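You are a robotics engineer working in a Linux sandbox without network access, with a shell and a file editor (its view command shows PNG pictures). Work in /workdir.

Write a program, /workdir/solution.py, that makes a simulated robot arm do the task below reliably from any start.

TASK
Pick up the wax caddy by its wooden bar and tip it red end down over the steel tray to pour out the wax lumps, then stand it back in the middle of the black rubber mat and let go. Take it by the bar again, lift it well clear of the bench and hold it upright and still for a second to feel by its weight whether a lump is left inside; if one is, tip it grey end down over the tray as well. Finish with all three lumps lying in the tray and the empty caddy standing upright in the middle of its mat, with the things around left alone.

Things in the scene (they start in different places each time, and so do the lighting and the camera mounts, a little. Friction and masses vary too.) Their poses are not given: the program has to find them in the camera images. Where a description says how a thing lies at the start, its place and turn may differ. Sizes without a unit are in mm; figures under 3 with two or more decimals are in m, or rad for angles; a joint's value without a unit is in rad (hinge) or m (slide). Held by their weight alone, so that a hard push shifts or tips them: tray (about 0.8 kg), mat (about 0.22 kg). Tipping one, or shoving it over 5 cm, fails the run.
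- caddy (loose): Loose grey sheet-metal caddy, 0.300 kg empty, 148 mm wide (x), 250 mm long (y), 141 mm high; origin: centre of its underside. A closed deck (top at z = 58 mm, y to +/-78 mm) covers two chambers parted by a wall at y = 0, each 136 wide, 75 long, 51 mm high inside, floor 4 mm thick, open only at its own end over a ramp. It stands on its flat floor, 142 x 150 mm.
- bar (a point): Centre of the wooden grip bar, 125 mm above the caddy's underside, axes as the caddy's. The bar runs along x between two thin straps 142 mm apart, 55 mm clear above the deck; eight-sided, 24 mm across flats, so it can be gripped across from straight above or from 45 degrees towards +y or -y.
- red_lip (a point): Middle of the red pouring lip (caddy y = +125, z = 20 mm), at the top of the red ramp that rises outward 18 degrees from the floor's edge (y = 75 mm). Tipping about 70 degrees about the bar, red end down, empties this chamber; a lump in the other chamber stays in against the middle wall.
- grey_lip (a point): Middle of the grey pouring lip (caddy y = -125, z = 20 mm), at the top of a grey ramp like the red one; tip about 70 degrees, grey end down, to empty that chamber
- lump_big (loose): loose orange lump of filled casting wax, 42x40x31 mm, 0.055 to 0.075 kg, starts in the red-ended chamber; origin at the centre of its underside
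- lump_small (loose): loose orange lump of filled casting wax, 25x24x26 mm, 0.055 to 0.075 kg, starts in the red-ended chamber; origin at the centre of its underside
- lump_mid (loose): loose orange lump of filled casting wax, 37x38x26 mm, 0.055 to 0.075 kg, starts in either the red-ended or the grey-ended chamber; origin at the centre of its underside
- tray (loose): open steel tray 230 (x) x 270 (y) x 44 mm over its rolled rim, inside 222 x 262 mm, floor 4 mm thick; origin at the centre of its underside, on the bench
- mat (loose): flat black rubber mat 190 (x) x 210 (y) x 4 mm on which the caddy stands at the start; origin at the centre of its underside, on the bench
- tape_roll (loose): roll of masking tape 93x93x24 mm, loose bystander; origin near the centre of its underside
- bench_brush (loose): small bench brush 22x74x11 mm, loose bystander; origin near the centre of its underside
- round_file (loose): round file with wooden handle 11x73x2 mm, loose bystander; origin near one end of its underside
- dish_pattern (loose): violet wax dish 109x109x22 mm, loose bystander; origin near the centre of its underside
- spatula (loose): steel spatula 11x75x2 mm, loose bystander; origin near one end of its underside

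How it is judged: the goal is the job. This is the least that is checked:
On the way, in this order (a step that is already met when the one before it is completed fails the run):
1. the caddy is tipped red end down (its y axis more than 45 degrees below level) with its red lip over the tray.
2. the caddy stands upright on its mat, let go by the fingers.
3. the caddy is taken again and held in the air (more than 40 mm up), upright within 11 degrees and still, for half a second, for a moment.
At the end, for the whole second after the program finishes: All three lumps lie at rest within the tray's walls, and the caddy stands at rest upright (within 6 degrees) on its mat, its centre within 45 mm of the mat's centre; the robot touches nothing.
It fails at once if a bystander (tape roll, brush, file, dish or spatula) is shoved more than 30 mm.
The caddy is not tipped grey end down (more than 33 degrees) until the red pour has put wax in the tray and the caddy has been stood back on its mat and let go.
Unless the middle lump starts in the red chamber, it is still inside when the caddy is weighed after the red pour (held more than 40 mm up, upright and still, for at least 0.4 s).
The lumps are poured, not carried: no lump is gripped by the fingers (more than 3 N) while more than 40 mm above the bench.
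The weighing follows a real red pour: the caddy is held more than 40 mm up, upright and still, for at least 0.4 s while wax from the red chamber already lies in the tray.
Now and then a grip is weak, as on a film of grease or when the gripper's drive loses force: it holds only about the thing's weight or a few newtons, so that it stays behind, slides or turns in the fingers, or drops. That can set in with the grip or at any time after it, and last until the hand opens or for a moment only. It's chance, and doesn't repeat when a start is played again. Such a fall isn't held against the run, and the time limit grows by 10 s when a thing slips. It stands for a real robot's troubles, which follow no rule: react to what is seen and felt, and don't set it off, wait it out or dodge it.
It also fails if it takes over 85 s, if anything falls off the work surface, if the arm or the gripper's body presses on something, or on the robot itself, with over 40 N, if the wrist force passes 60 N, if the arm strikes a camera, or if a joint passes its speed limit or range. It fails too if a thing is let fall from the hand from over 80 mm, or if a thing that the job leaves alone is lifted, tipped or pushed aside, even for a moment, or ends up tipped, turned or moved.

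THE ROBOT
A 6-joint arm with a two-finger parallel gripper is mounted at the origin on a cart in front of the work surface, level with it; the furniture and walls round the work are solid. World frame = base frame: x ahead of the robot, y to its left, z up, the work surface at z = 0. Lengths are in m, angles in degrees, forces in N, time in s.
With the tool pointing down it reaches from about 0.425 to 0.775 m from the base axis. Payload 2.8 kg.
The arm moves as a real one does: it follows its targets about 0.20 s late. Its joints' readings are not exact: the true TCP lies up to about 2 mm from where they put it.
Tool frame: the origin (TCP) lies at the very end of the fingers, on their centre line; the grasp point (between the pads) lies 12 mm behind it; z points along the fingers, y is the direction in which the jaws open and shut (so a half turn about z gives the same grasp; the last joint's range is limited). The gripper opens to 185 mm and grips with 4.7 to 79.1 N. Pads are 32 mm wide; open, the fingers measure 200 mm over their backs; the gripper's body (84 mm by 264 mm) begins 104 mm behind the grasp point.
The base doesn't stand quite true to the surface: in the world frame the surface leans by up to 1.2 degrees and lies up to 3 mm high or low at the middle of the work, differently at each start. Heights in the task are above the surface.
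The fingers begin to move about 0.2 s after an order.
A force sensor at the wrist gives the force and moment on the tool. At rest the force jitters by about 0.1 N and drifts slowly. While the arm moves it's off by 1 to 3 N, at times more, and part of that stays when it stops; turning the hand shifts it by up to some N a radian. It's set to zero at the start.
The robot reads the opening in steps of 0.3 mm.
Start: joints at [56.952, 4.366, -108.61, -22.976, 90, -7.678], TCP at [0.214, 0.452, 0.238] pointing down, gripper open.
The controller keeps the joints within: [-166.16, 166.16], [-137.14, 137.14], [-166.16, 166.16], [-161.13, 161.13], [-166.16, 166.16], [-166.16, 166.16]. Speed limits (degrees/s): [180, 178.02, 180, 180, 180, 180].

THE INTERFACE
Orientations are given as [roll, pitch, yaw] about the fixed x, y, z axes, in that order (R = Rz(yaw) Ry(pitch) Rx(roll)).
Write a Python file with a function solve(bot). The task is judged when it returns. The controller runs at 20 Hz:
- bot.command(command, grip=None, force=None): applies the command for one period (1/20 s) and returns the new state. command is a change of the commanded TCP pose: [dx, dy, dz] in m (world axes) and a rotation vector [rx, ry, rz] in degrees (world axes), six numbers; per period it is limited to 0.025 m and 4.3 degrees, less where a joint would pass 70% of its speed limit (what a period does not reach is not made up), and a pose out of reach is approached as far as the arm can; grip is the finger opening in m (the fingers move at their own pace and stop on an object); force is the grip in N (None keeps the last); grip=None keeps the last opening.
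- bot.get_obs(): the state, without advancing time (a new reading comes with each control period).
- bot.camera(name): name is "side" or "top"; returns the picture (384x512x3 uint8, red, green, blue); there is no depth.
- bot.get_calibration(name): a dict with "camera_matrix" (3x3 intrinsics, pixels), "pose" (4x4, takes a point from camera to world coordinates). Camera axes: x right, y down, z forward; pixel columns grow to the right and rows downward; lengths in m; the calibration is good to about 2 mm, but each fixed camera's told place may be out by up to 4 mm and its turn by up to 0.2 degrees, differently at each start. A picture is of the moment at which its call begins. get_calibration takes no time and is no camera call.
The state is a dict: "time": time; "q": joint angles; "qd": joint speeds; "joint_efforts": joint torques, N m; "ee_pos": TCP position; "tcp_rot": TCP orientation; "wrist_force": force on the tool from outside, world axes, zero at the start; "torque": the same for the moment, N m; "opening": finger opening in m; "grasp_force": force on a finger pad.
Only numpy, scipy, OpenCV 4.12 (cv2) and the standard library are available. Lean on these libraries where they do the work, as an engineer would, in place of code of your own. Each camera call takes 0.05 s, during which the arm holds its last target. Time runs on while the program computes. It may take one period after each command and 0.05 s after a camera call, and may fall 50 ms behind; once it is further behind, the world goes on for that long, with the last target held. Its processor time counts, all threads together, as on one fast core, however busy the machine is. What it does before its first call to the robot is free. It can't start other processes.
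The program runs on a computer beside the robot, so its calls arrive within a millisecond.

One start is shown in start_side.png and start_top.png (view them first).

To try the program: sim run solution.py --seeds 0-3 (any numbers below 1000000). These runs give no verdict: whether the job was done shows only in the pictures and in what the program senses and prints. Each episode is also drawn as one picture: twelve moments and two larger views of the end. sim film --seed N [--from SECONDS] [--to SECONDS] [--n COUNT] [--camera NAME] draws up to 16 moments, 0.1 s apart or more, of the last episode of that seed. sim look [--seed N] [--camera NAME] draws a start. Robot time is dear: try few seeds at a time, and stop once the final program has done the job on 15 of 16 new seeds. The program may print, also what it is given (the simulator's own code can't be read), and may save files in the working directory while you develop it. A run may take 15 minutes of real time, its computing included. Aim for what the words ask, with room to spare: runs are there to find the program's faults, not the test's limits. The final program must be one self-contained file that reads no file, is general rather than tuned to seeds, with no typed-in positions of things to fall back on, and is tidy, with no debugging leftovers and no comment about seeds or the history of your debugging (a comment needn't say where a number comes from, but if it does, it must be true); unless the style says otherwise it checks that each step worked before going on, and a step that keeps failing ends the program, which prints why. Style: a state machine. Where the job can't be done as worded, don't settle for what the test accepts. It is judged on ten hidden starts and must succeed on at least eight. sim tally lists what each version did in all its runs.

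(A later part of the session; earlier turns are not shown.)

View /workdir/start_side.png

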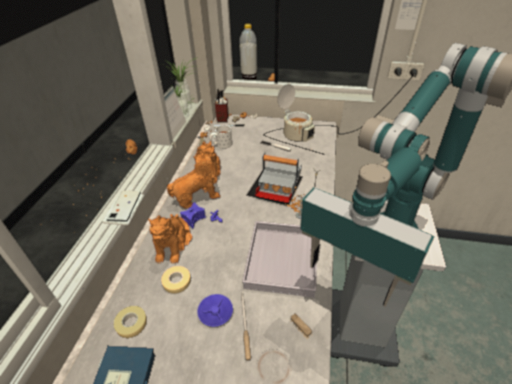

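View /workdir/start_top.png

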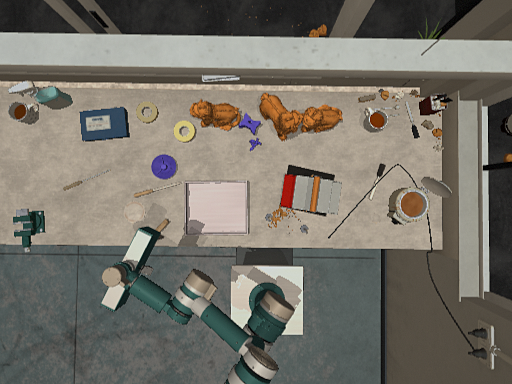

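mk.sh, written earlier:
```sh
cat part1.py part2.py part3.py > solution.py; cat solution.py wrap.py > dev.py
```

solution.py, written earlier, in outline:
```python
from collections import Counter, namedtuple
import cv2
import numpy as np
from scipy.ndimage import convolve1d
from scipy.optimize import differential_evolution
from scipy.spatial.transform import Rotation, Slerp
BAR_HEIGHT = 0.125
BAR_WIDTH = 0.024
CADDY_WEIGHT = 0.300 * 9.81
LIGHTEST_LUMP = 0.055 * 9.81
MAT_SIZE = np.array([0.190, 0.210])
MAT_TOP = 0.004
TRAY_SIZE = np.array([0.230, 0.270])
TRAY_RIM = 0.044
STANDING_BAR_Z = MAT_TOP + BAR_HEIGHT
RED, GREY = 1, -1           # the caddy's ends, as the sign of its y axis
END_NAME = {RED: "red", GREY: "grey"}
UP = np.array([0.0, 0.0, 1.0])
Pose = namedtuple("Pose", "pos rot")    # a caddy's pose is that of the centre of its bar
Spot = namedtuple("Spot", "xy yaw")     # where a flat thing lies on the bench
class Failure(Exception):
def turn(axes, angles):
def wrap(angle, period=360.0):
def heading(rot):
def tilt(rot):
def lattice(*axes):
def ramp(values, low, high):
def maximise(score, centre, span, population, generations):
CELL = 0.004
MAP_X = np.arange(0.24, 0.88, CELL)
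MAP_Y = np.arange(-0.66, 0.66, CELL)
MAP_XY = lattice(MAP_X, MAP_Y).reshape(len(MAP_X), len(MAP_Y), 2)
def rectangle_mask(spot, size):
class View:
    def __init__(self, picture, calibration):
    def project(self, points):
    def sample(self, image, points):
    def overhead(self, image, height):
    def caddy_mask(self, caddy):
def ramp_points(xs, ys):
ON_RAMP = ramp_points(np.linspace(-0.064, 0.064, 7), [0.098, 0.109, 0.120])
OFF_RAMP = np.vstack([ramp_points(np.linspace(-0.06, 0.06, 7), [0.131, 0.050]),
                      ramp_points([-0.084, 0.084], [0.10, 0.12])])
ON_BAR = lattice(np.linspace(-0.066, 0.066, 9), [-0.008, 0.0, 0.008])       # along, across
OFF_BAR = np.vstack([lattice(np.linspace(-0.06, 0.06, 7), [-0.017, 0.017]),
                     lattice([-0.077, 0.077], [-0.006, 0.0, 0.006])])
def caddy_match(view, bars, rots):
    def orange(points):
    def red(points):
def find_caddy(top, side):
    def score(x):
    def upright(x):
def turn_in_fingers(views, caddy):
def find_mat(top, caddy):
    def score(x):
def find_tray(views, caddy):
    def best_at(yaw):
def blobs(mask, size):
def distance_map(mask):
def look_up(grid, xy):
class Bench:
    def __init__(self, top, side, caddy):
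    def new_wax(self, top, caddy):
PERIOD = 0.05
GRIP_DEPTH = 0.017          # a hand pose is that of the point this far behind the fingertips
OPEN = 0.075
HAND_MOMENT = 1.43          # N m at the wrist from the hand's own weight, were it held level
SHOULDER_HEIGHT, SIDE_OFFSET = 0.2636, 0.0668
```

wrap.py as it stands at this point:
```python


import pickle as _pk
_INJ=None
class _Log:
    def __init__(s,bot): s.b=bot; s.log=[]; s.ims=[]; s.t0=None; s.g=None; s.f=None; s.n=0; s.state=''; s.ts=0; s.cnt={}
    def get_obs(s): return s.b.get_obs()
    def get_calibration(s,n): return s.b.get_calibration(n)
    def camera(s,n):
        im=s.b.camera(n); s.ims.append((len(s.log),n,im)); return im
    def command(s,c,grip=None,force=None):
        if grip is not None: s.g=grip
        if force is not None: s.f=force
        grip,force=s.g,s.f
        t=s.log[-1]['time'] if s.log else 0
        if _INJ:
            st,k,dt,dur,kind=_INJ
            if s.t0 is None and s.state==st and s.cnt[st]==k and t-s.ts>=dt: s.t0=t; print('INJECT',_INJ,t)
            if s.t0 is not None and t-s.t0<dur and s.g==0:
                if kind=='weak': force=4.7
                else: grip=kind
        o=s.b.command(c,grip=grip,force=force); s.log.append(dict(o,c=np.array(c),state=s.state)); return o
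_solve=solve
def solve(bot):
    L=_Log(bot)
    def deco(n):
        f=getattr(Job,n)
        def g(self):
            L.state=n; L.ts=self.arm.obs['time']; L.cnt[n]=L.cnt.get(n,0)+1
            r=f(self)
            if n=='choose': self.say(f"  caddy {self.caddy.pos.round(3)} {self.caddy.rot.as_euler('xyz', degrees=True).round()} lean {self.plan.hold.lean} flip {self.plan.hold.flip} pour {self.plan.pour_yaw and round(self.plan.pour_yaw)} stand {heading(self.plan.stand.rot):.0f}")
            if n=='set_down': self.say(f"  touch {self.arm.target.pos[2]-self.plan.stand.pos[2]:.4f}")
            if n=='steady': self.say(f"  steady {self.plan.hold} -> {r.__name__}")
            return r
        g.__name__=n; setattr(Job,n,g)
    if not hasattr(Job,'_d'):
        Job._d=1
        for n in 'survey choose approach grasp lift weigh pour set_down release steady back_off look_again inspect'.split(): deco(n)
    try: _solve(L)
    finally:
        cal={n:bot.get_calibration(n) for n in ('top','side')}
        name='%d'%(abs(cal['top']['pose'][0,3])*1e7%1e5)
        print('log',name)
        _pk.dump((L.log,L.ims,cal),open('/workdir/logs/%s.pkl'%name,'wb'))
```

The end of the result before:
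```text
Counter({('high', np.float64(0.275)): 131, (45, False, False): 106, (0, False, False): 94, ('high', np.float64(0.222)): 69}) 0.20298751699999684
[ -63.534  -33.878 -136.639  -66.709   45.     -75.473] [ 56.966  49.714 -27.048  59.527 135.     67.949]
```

```bash
cd /workdir; sim run dev.py --seeds 6 | grep -v drawn; sim run dev.py --seeds 8-12
```

```text
seed 6: ran (40.43 s, 0.78 s of it while the program computed)
  peaks (forces smoothed over 0.04 s; joint_speed as a share of its limit): {'wrist_N': 23.54, 'joint_speed': 0.42}
  printed:
      0.1 s    caddy [0.447 0.263 0.131] [ 0.  0. -7.] lean 0 flip 0 pour -37 stand 9
      8.1 s  pouring red end down
     21.6 s    touch 0.0011
     23.4 s  after the red pour, -0.11 N over the empty weight
     23.4 s    caddy [0.447 0.261 0.131] [0. 0. 9.] lean -45 flip 0 pour -1 stand 9
     31.5 s  weighed -0.02 N over the empty weight: it is empty
     35.0 s    touch 0.0010
     38.9 s  done: the empty caddy stands 2 mm from the middle of its mat
    log 12418
1 run
seed 8: ran (39.66 s, 0.76 s of it while the program computed)
  peaks (forces smoothed over 0.04 s; joint_speed as a share of its limit): {'wrist_N': 14.07, 'joint_speed': 0.45}
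  printed:
      0.1 s    caddy [ 0.495 -0.14   0.133] [ 0.  0. 36.] lean 0 flip 0 pour 0.0 stand -10
      8.7 s  pouring red end down
     20.7 s    touch 0.0018
     22.6 s  after the red pour, -0.13 N over the empty weight
     22.6 s    caddy [ 0.499 -0.145  0.133] [  0.   0. -10.] lean -45 flip 0 pour 18 stand -10
     30.4 s  weighed -0.09 N over the empty weight: it is empty
     34.0 s    touch 0.0003
     38.2 s  done: the empty caddy stands 8 mm from the middle of its mat
    log 93583
seed 9: ran (51.12 s, 0.82 s of it while the program computed)
  peaks (forces smoothed over 0.04 s; joint_speed as a share of its limit): {'wrist_N': 23.21, 'joint_speed': 0.48}
  printed:
      0.1 s    caddy [0.412 0.341 0.128] [ 0.  0. 12.] lean 45 flip 0 pour -6 stand 33
      8.2 s  pouring red end down
     21.9 s    touch -0.0011
     23.8 s  after the red pour, +0.45 N over the empty weight
     23.8 s    caddy [0.408 0.329 0.128] [ 0.  0. 33.] lean -45 flip 0 pour -15 stand 19
     32.4 s  weighed +0.68 N over the empty weight: a lump is left
     32.4 s  pouring grey end down
     45.8 s    touch 0.0009
     47.7 s  after the grey pour, -0.03 N over the empty weight
     49.6 s  done: the empty caddy stands 5 mm from the middle of its mat
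    log 75092
seed 10: ran (50.31 s, 0.86 s of it while the program computed)
  peaks (forces smoothed over 0.04 s; joint_speed as a share of its limit): {'wrist_N': 12.46, 'joint_speed': 0.45}
  printed:
      0.1 s    caddy [0.596 0.19  0.13 ] [ 0.  0. -9.] lean 45 flip 0 pour 4 stand 2
      6.5 s  the grip is too weak to lift with
     10.9 s  pouring red end down
     22.8 s    touch -0.0002
     24.7 s  after the red pour, +0.52 N over the empty weight
     24.7 s    caddy [0.58 0.18 0.13] [0. 0. 2.] lean -45 flip 0 pour 4 stand 2
     33.3 s  weighed +0.80 N over the empty weight: a lump is left
     33.3 s  pouring grey end down
     44.8 s    touch 0.0021
     46.7 s  after the grey pour, -0.00 N over the empty weight
     48.8 s  done: the empty caddy stands 6 mm from the middle of its mat
    log 39908
seed 11: ran (51.53 s, 0.73 s of it while the program computed)
  peaks (forces smoothed over 0.04 s; joint_speed as a share of its limit): {'wrist_N': 25.09, 'joint_speed': 0.47}
  printed:
      0.1 s    caddy [0.45  0.33  0.128] [ 0.  0. 17.] lean 45 flip 0 pour -11 stand 22
      8.1 s  pouring red end down
     22.0 s    touch -0.0014
     23.9 s  after the red pour, +0.52 N over the empty weight
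     23.9 s    caddy [0.453 0.346 0.128] [ 0.  0. 22.] lean -45 flip 0 pour -11 stand 15
     32.5 s  weighed +0.68 N over the empty weight: a lump is left
     32.5 s  pouring grey end down
     46.2 s    touch -0.0007
     48.1 s  after the grey pour, -0.00 N over the empty weight
     50.0 s  done: the empty caddy stands 3 mm from the middle of its mat
    log 84160
seed 12: ran (41.12 s, 0.77 s of it while the program computed)
  peaks (forces smoothed over 0.04 s; joint_speed as a share of its limit): {'wrist_N': 16.53, 'joint_speed': 0.47}
  printed:
      0.1 s    caddy [ 0.574 -0.206  0.133] [  0.   0. -18.] lean 45 flip 0 pour -8 stand -6
      9.0 s  pouring red end down
     21.4 s    touch -0.0007
     23.4 s  after the red pour, -0.02 N over the empty weight
     23.4 s    caddy [ 0.566 -0.186  0.133] [ 0.  0. -6.] lean -45 flip 0 pour 10 stand -6
     32.0 s  weighed -0.07 N over the empty weight: it is empty
     35.5 s    touch 0.0013
     39.6 s  done: the empty caddy stands 2 mm from the middle of its mat
    log 29263
seed 8 drawn, picture: /workdir/pics/film_24_8.png
seed 9 drawn, picture: /workdir/pics/film_24_9.png
seed 10 drawn, picture: /workdir/pics/film_24_10.png
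seed 11 drawn, picture: /workdir/pics/film_24_11.png
seed 12 drawn, picture: /workdir/pics/film_24_12.png
5 run
```

```bash
cd /workdir; python3 - <<'E'
s=open('wrap.py').read()
s=s.replace("_INJ=None\n","_INJ=None\n_TAB={}\n").replace("    L=_Log(bot)\n","    global _INJ\n    L=_Log(bot); _INJ=_TAB.get('%d'%(abs(bot.get_calibration('top')['pose'][0,3])*1e7%1e5))\n")
s=s.replace("if s.t0 is not None and t-s.t0<dur and s.g==0:","if s.t0 is not None and s.g>0: s.n=1\n            if s.t0 is not None and t-s.t0<dur and not s.n:")
open('wrap.py','w').write(s)
E
sh mk.sh; cp dev.py inj.py; cat >> inj.py <<'E'
_TAB={'93583':('pour',1,4.0,0.7,'weak'),'75092':('pour',1,5.0,99,'weak'),'39908':('pour',1,3.9,0.4,0.05),'84160':('pour',2,1.6,0.4,0.05)}
E
sim run inj.py --seeds 8-11
cat > ends.py <<'E'
import pickle,sys,numpy as np,cv2
out=[]
for n in sys.argv[1:]:
    log,ims,cal=pickle.load(open(f'logs/{n}.pkl','rb'))
    im=[i[2] for i in ims if i[1]=='top'][-1][120:255,145:380];im=cv2.resize(im,None,fx=2,fy=2,interpolation=cv2.INTER_CUBIC);cv2.putText(im,n,(5,20),0,.6,(0,0,255),2);out.append(im)
while len(out)%3: out.append(0*out[0])
cv2.imwrite('p2.png',np.vstack([np.hstack(out[i:i+3]) for i in range(0,len(out),3)])[...,::-1])
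E
```

```text
seed 8: ran (72.9 s, 1.1 s of it while the program computed)
  peaks (forces smoothed over 0.04 s; joint_speed as a share of its limit): {'wrist_N': 41.47, 'joint_speed': 0.5}
  printed:
      0.1 s    caddy [ 0.495 -0.14   0.133] [ 0.  0. 36.] lean 0 flip 0 pour 0.0 stand -10
      8.7 s  pouring red end down
    INJECT ('pour', 1, 4.0, 0.7, 'weak') 12.6917
     12.7 s  the grip on the bar loosened
     13.0 s  the caddy slipped out of the fingers
     16.3 s    caddy [0.345 0.212 0.165] [ 14.  -6. -16.] lean -45 flip 0 pour None stand -10
     28.7 s    touch 0.0145
     32.8 s    caddy [ 0.501 -0.154  0.132] [  0.   0. -11.] lean 45 flip 0 pour 18 stand -10
     41.1 s  pouring red end down
     53.2 s    touch -0.0003
     55.1 s  after the red pour, +0.01 N over the empty weight
     55.1 s    caddy [ 0.499 -0.145  0.133] [  0.   0. -10.] lean -45 flip 0 pour 18 stand -10
     63.6 s  weighed -0.08 N over the empty weight: it is empty
     67.2 s    touch 0.0002
     71.3 s  done: the empty caddy stands 3 mm from the middle of its mat
    log 93583
seed 9: stopped at 85.00 s: out of time (85.0 s, 0.91 s of it while the program computed)
  peaks (forces smoothed over 0.04 s; joint_speed as a share of its limit): {'wrist_N': 30.94, 'joint_speed': 0.5}
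  printed:
      0.1 s    caddy [0.412 0.341 0.128] [ 0.  0. 12.] lean 45 flip 0 pour -6 stand 33
      8.2 s  pouring red end down
    INJECT ('pour', 1, 5.0, 99, 'weak') 13.1583
     13.2 s  the grip on the bar loosened
     14.5 s  the caddy slipped out of the fingers
     17.8 s    caddy [ 0.581 -0.288  0.143] [14. 25.  0.] lean -45 flip 0 pour None stand 33
     33.2 s    touch 0.0066
     35.1 s    caddy [0.408 0.329 0.128] [ 0.  0. 33.] lean 45 flip 0 pour -6 stand 33
     42.7 s  pouring red end down
     55.8 s    touch 0.0083
     57.6 s  after the red pour, +0.57 N over the empty weight
     59.4 s    caddy [0.387 0.326 0.128] [ 0.  0. 30.] lean -45 flip 0 pour -15 stand 19
     68.2 s  weighed +0.64 N over the empty weight: a lump is left
     68.2 s  pouring grey end down
     81.6 s    touch 0.0011
     83.5 s  after the grey pour, -0.02 N over the empty weight
seed 10: ran (91.47 s, 1.12 s of it while the program computed)
  peaks (forces smoothed over 0.04 s; joint_speed as a share of its limit): {'wrist_N': 20.25, 'joint_speed': 0.5}
  printed:
      0.1 s    caddy [0.596 0.19  0.13 ] [ 0.  0. -9.] lean 45 flip 0 pour 4 stand 2
      8.3 s  pouring red end down
    INJECT ('pour', 1, 3.9, 0.4, 0.05) 12.2417
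     12.5 s  the grip on the bar loosened
     13.1 s  the caddy slipped out of the fingers
     16.3 s    caddy [ 0.625 -0.449  0.121] [ 23. -22.  26.] lean -45 flip 0 pour None stand 2
     20.8 s  the hand bumped on its way to the bar
     24.6 s    caddy [ 0.624 -0.446  0.148] [22. 22. 10.] lean -45 flip 0 pour None stand 2
     40.4 s    touch -0.0059
     42.3 s    caddy [0.58 0.18 0.13] [0. 0. 2.] lean 45 flip 0 pour 4 stand 2
     50.3 s  pouring red end down
     61.6 s    touch 0.0082
     63.4 s  after the red pour, +0.62 N over the empty weight
     65.5 s    caddy [0.574 0.188 0.129] [0. 0. 3.] lean -45 flip 0 pour 4 stand 2
     74.3 s  weighed +0.80 N over the empty weight: a lump is left
     74.3 s  pouring grey end down
     85.9 s    touch 0.0012
     87.8 s  after the grey pour, -0.02 N over the empty weight
     89.9 s  done: the empty caddy stands 1 mm from the middle of its mat
    log 39908
seed 11: ran (64.07 s, 0.92 s of it while the program computed)
  peaks (forces smoothed over 0.04 s; joint_speed as a share of its limit): {'wrist_N': 16.73, 'joint_speed': 0.47}
  printed:
      0.1 s    caddy [0.45  0.33  0.128] [ 0.  0. 17.] lean 45 flip 0 pour -11 stand 22
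      8.1 s  pouring red end down
     22.1 s    touch -0.0018
     24.0 s  after the red pour, +0.51 N over the empty weight
     24.0 s    caddy [0.453 0.346 0.128] [ 0.  0. 22.] lean -45 flip 0 pour -11 stand 15
     32.6 s  weighed +0.58 N over the empty weight: a lump is left
     32.6 s  pouring grey end down
    INJECT ('pour', 2, 1.6, 0.4, 0.05) 34.1667
     34.4 s  the grip on the bar loosened
     35.1 s  the caddy slipped out of the fingers
     38.2 s    caddy [ 0.501 -0.023  0.133] [-10.  -1.  -1.] lean -45 flip 0 pour -11 stand 15
     46.3 s  pouring grey end down
     58.7 s    touch -0.0016
     60.6 s  after the grey pour, -0.06 N over the empty weight
     62.5 s  done: the empty caddy stands 2 mm from the middle of its mat
    log 84160
seed 8 drawn, picture: /workdir/pics/film_28_8.png
seed 9 drawn, picture: /workdir/pics/film_28_9.png
seed 10 drawn, picture: /workdir/pics/film_28_10.png
seed 11 drawn, picture: /workdir/pics/film_28_11.png
4 run
```

```bash
cd /workdir; cat > rec.py <<'E'
import pickle,sys,numpy as np,cv2
from solution import *
rows=[]
for a in sys.argv[1:]:
    n,k=a.split(':');log,ims,cal=pickle.load(open(f'logs/{n}.pkl','rb'));k=int(k)
    pair=ims[2*k:2*k+2];V=[View(i[2],cal[i[1]]) for i in pair];c,q=find_caddy(*V);print(a,log[pair[0][0]-1]['state'],c.pos.round(3),c.rot.as_euler('xyz',degrees=True).round(),round(q,2));r=[]
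    for i,v in zip(pair,V):
        S=5;im=cv2.resize(i[2],None,fx=S,fy=S,interpolation=cv2.INTER_CUBIC)
        def poly(P,col): cv2.polylines(im,[((v.project(np.array(P))+.5)*S-.5).astype('i4')],True,col,1,cv2.LINE_AA)
        sq=np.array([[1,1],[1,-1],[-1,-1],[-1,1]])/2
        poly(c.pos+c.rot.apply(np.c_[sq*[.142,.024],np.zeros(4)]),(0,255,0));poly(c.pos+c.rot.apply(np.c_[sq*[.142,.156],np.full(4,-.067)]),(0,255,0))
        poly(c.pos+c.rot.apply(ramp_points([-.07,.07],[.075,.125])[[0,1,3,2]]),(0,255,255))
        u=v.project(c.pos-.07*UP)*S;r.append(cv2.getRectSubPix(im,(480,480),tuple(map(float,u))))
    rows.append(np.hstack(r))
if len(rows)%2: rows.append(0*rows[0])
cv2.imwrite('p.png',np.vstack([np.hstack(rows[i:i+2]) for i in range(0,len(rows),2)])[...,::-1])
E
python3 - <<'E'
import pickle
for n in (93583,39908,84160):
    log,ims,cal=pickle.load(open(f'/workdir/logs/{n}.pkl','rb'));print(n,[(k,log[i[0]-1]['state'],round(log[i[0]-1]['time'],1)) for k,i in enumerate(ims[::2])])
E
python3 rec.py 93583:1 39908:1 39908:2 84160:1; python3 ends.py 93583 39908 84160 29263 12418 732; sim film --seed 10 --from 12 --to 14.2 --n 12; sim tally
```

View /workdir/p.png

View /workdir/p2.png

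```text
93583 [(0, 'survey', 0.1), (1, 'look_again', 16.3), (2, 'look_again', 32.8), (3, 'inspect', 71.3)]
39908 [(0, 'survey', 0.1), (1, 'look_again', 16.3), (2, 'look_again', 24.6), (3, 'look_again', 65.5), (4, 'inspect', 89.9)]
84160 [(0, 'survey', 0.1), (1, 'look_again', 38.2), (2, 'inspect', 62.5)]
93583:1 look_again [0.345 0.212 0.165] [ 14.  -6. -16.] 0.96
39908:1 look_again [ 0.625 -0.449  0.121] [ 23. -22.  26.] 0.5
39908:2 look_again [ 0.624 -0.446  0.148] [22. 22. 10.] 0.76
84160:1 look_again [ 0.501 -0.023  0.133] [-10.  -1.  -1.] 0.93
picture: /workdir/pics/part_1_10.png
version 1, grab.py: 8 runs, on seeds 0-7; peak wrist force 0 N, highest fall 0 mm, largest shift of a thing to be left alone 0 mm
version 2, probe.py: 1 runs, on seeds 3; peak wrist force 2 N, highest fall 0 mm, largest shift of a thing to be left alone 0 mm
version 3, dev.py: 3 runs, on seeds 0-2; peak wrist force 20 N, highest fall 52 mm, largest shift of a thing to be left alone 0 mm
version 4, dev.py: 6 runs, on seeds 3-8; peak wrist force 61 N, highest fall 53 mm, largest shift of a thing to be left alone 0 mm
version 5, dev.py: 6 runs, on seeds 6,8-12; peak wrist force 25 N, highest fall 64 mm, largest shift of a thing to be left alone 0 mm
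version 6, inj.py: 4 runs, on seeds 8-11; peak wrist force 42 N, highest fall 62 mm, largest shift of a thing to be left alone 0 mm
The program as it stands hasn't run.
```

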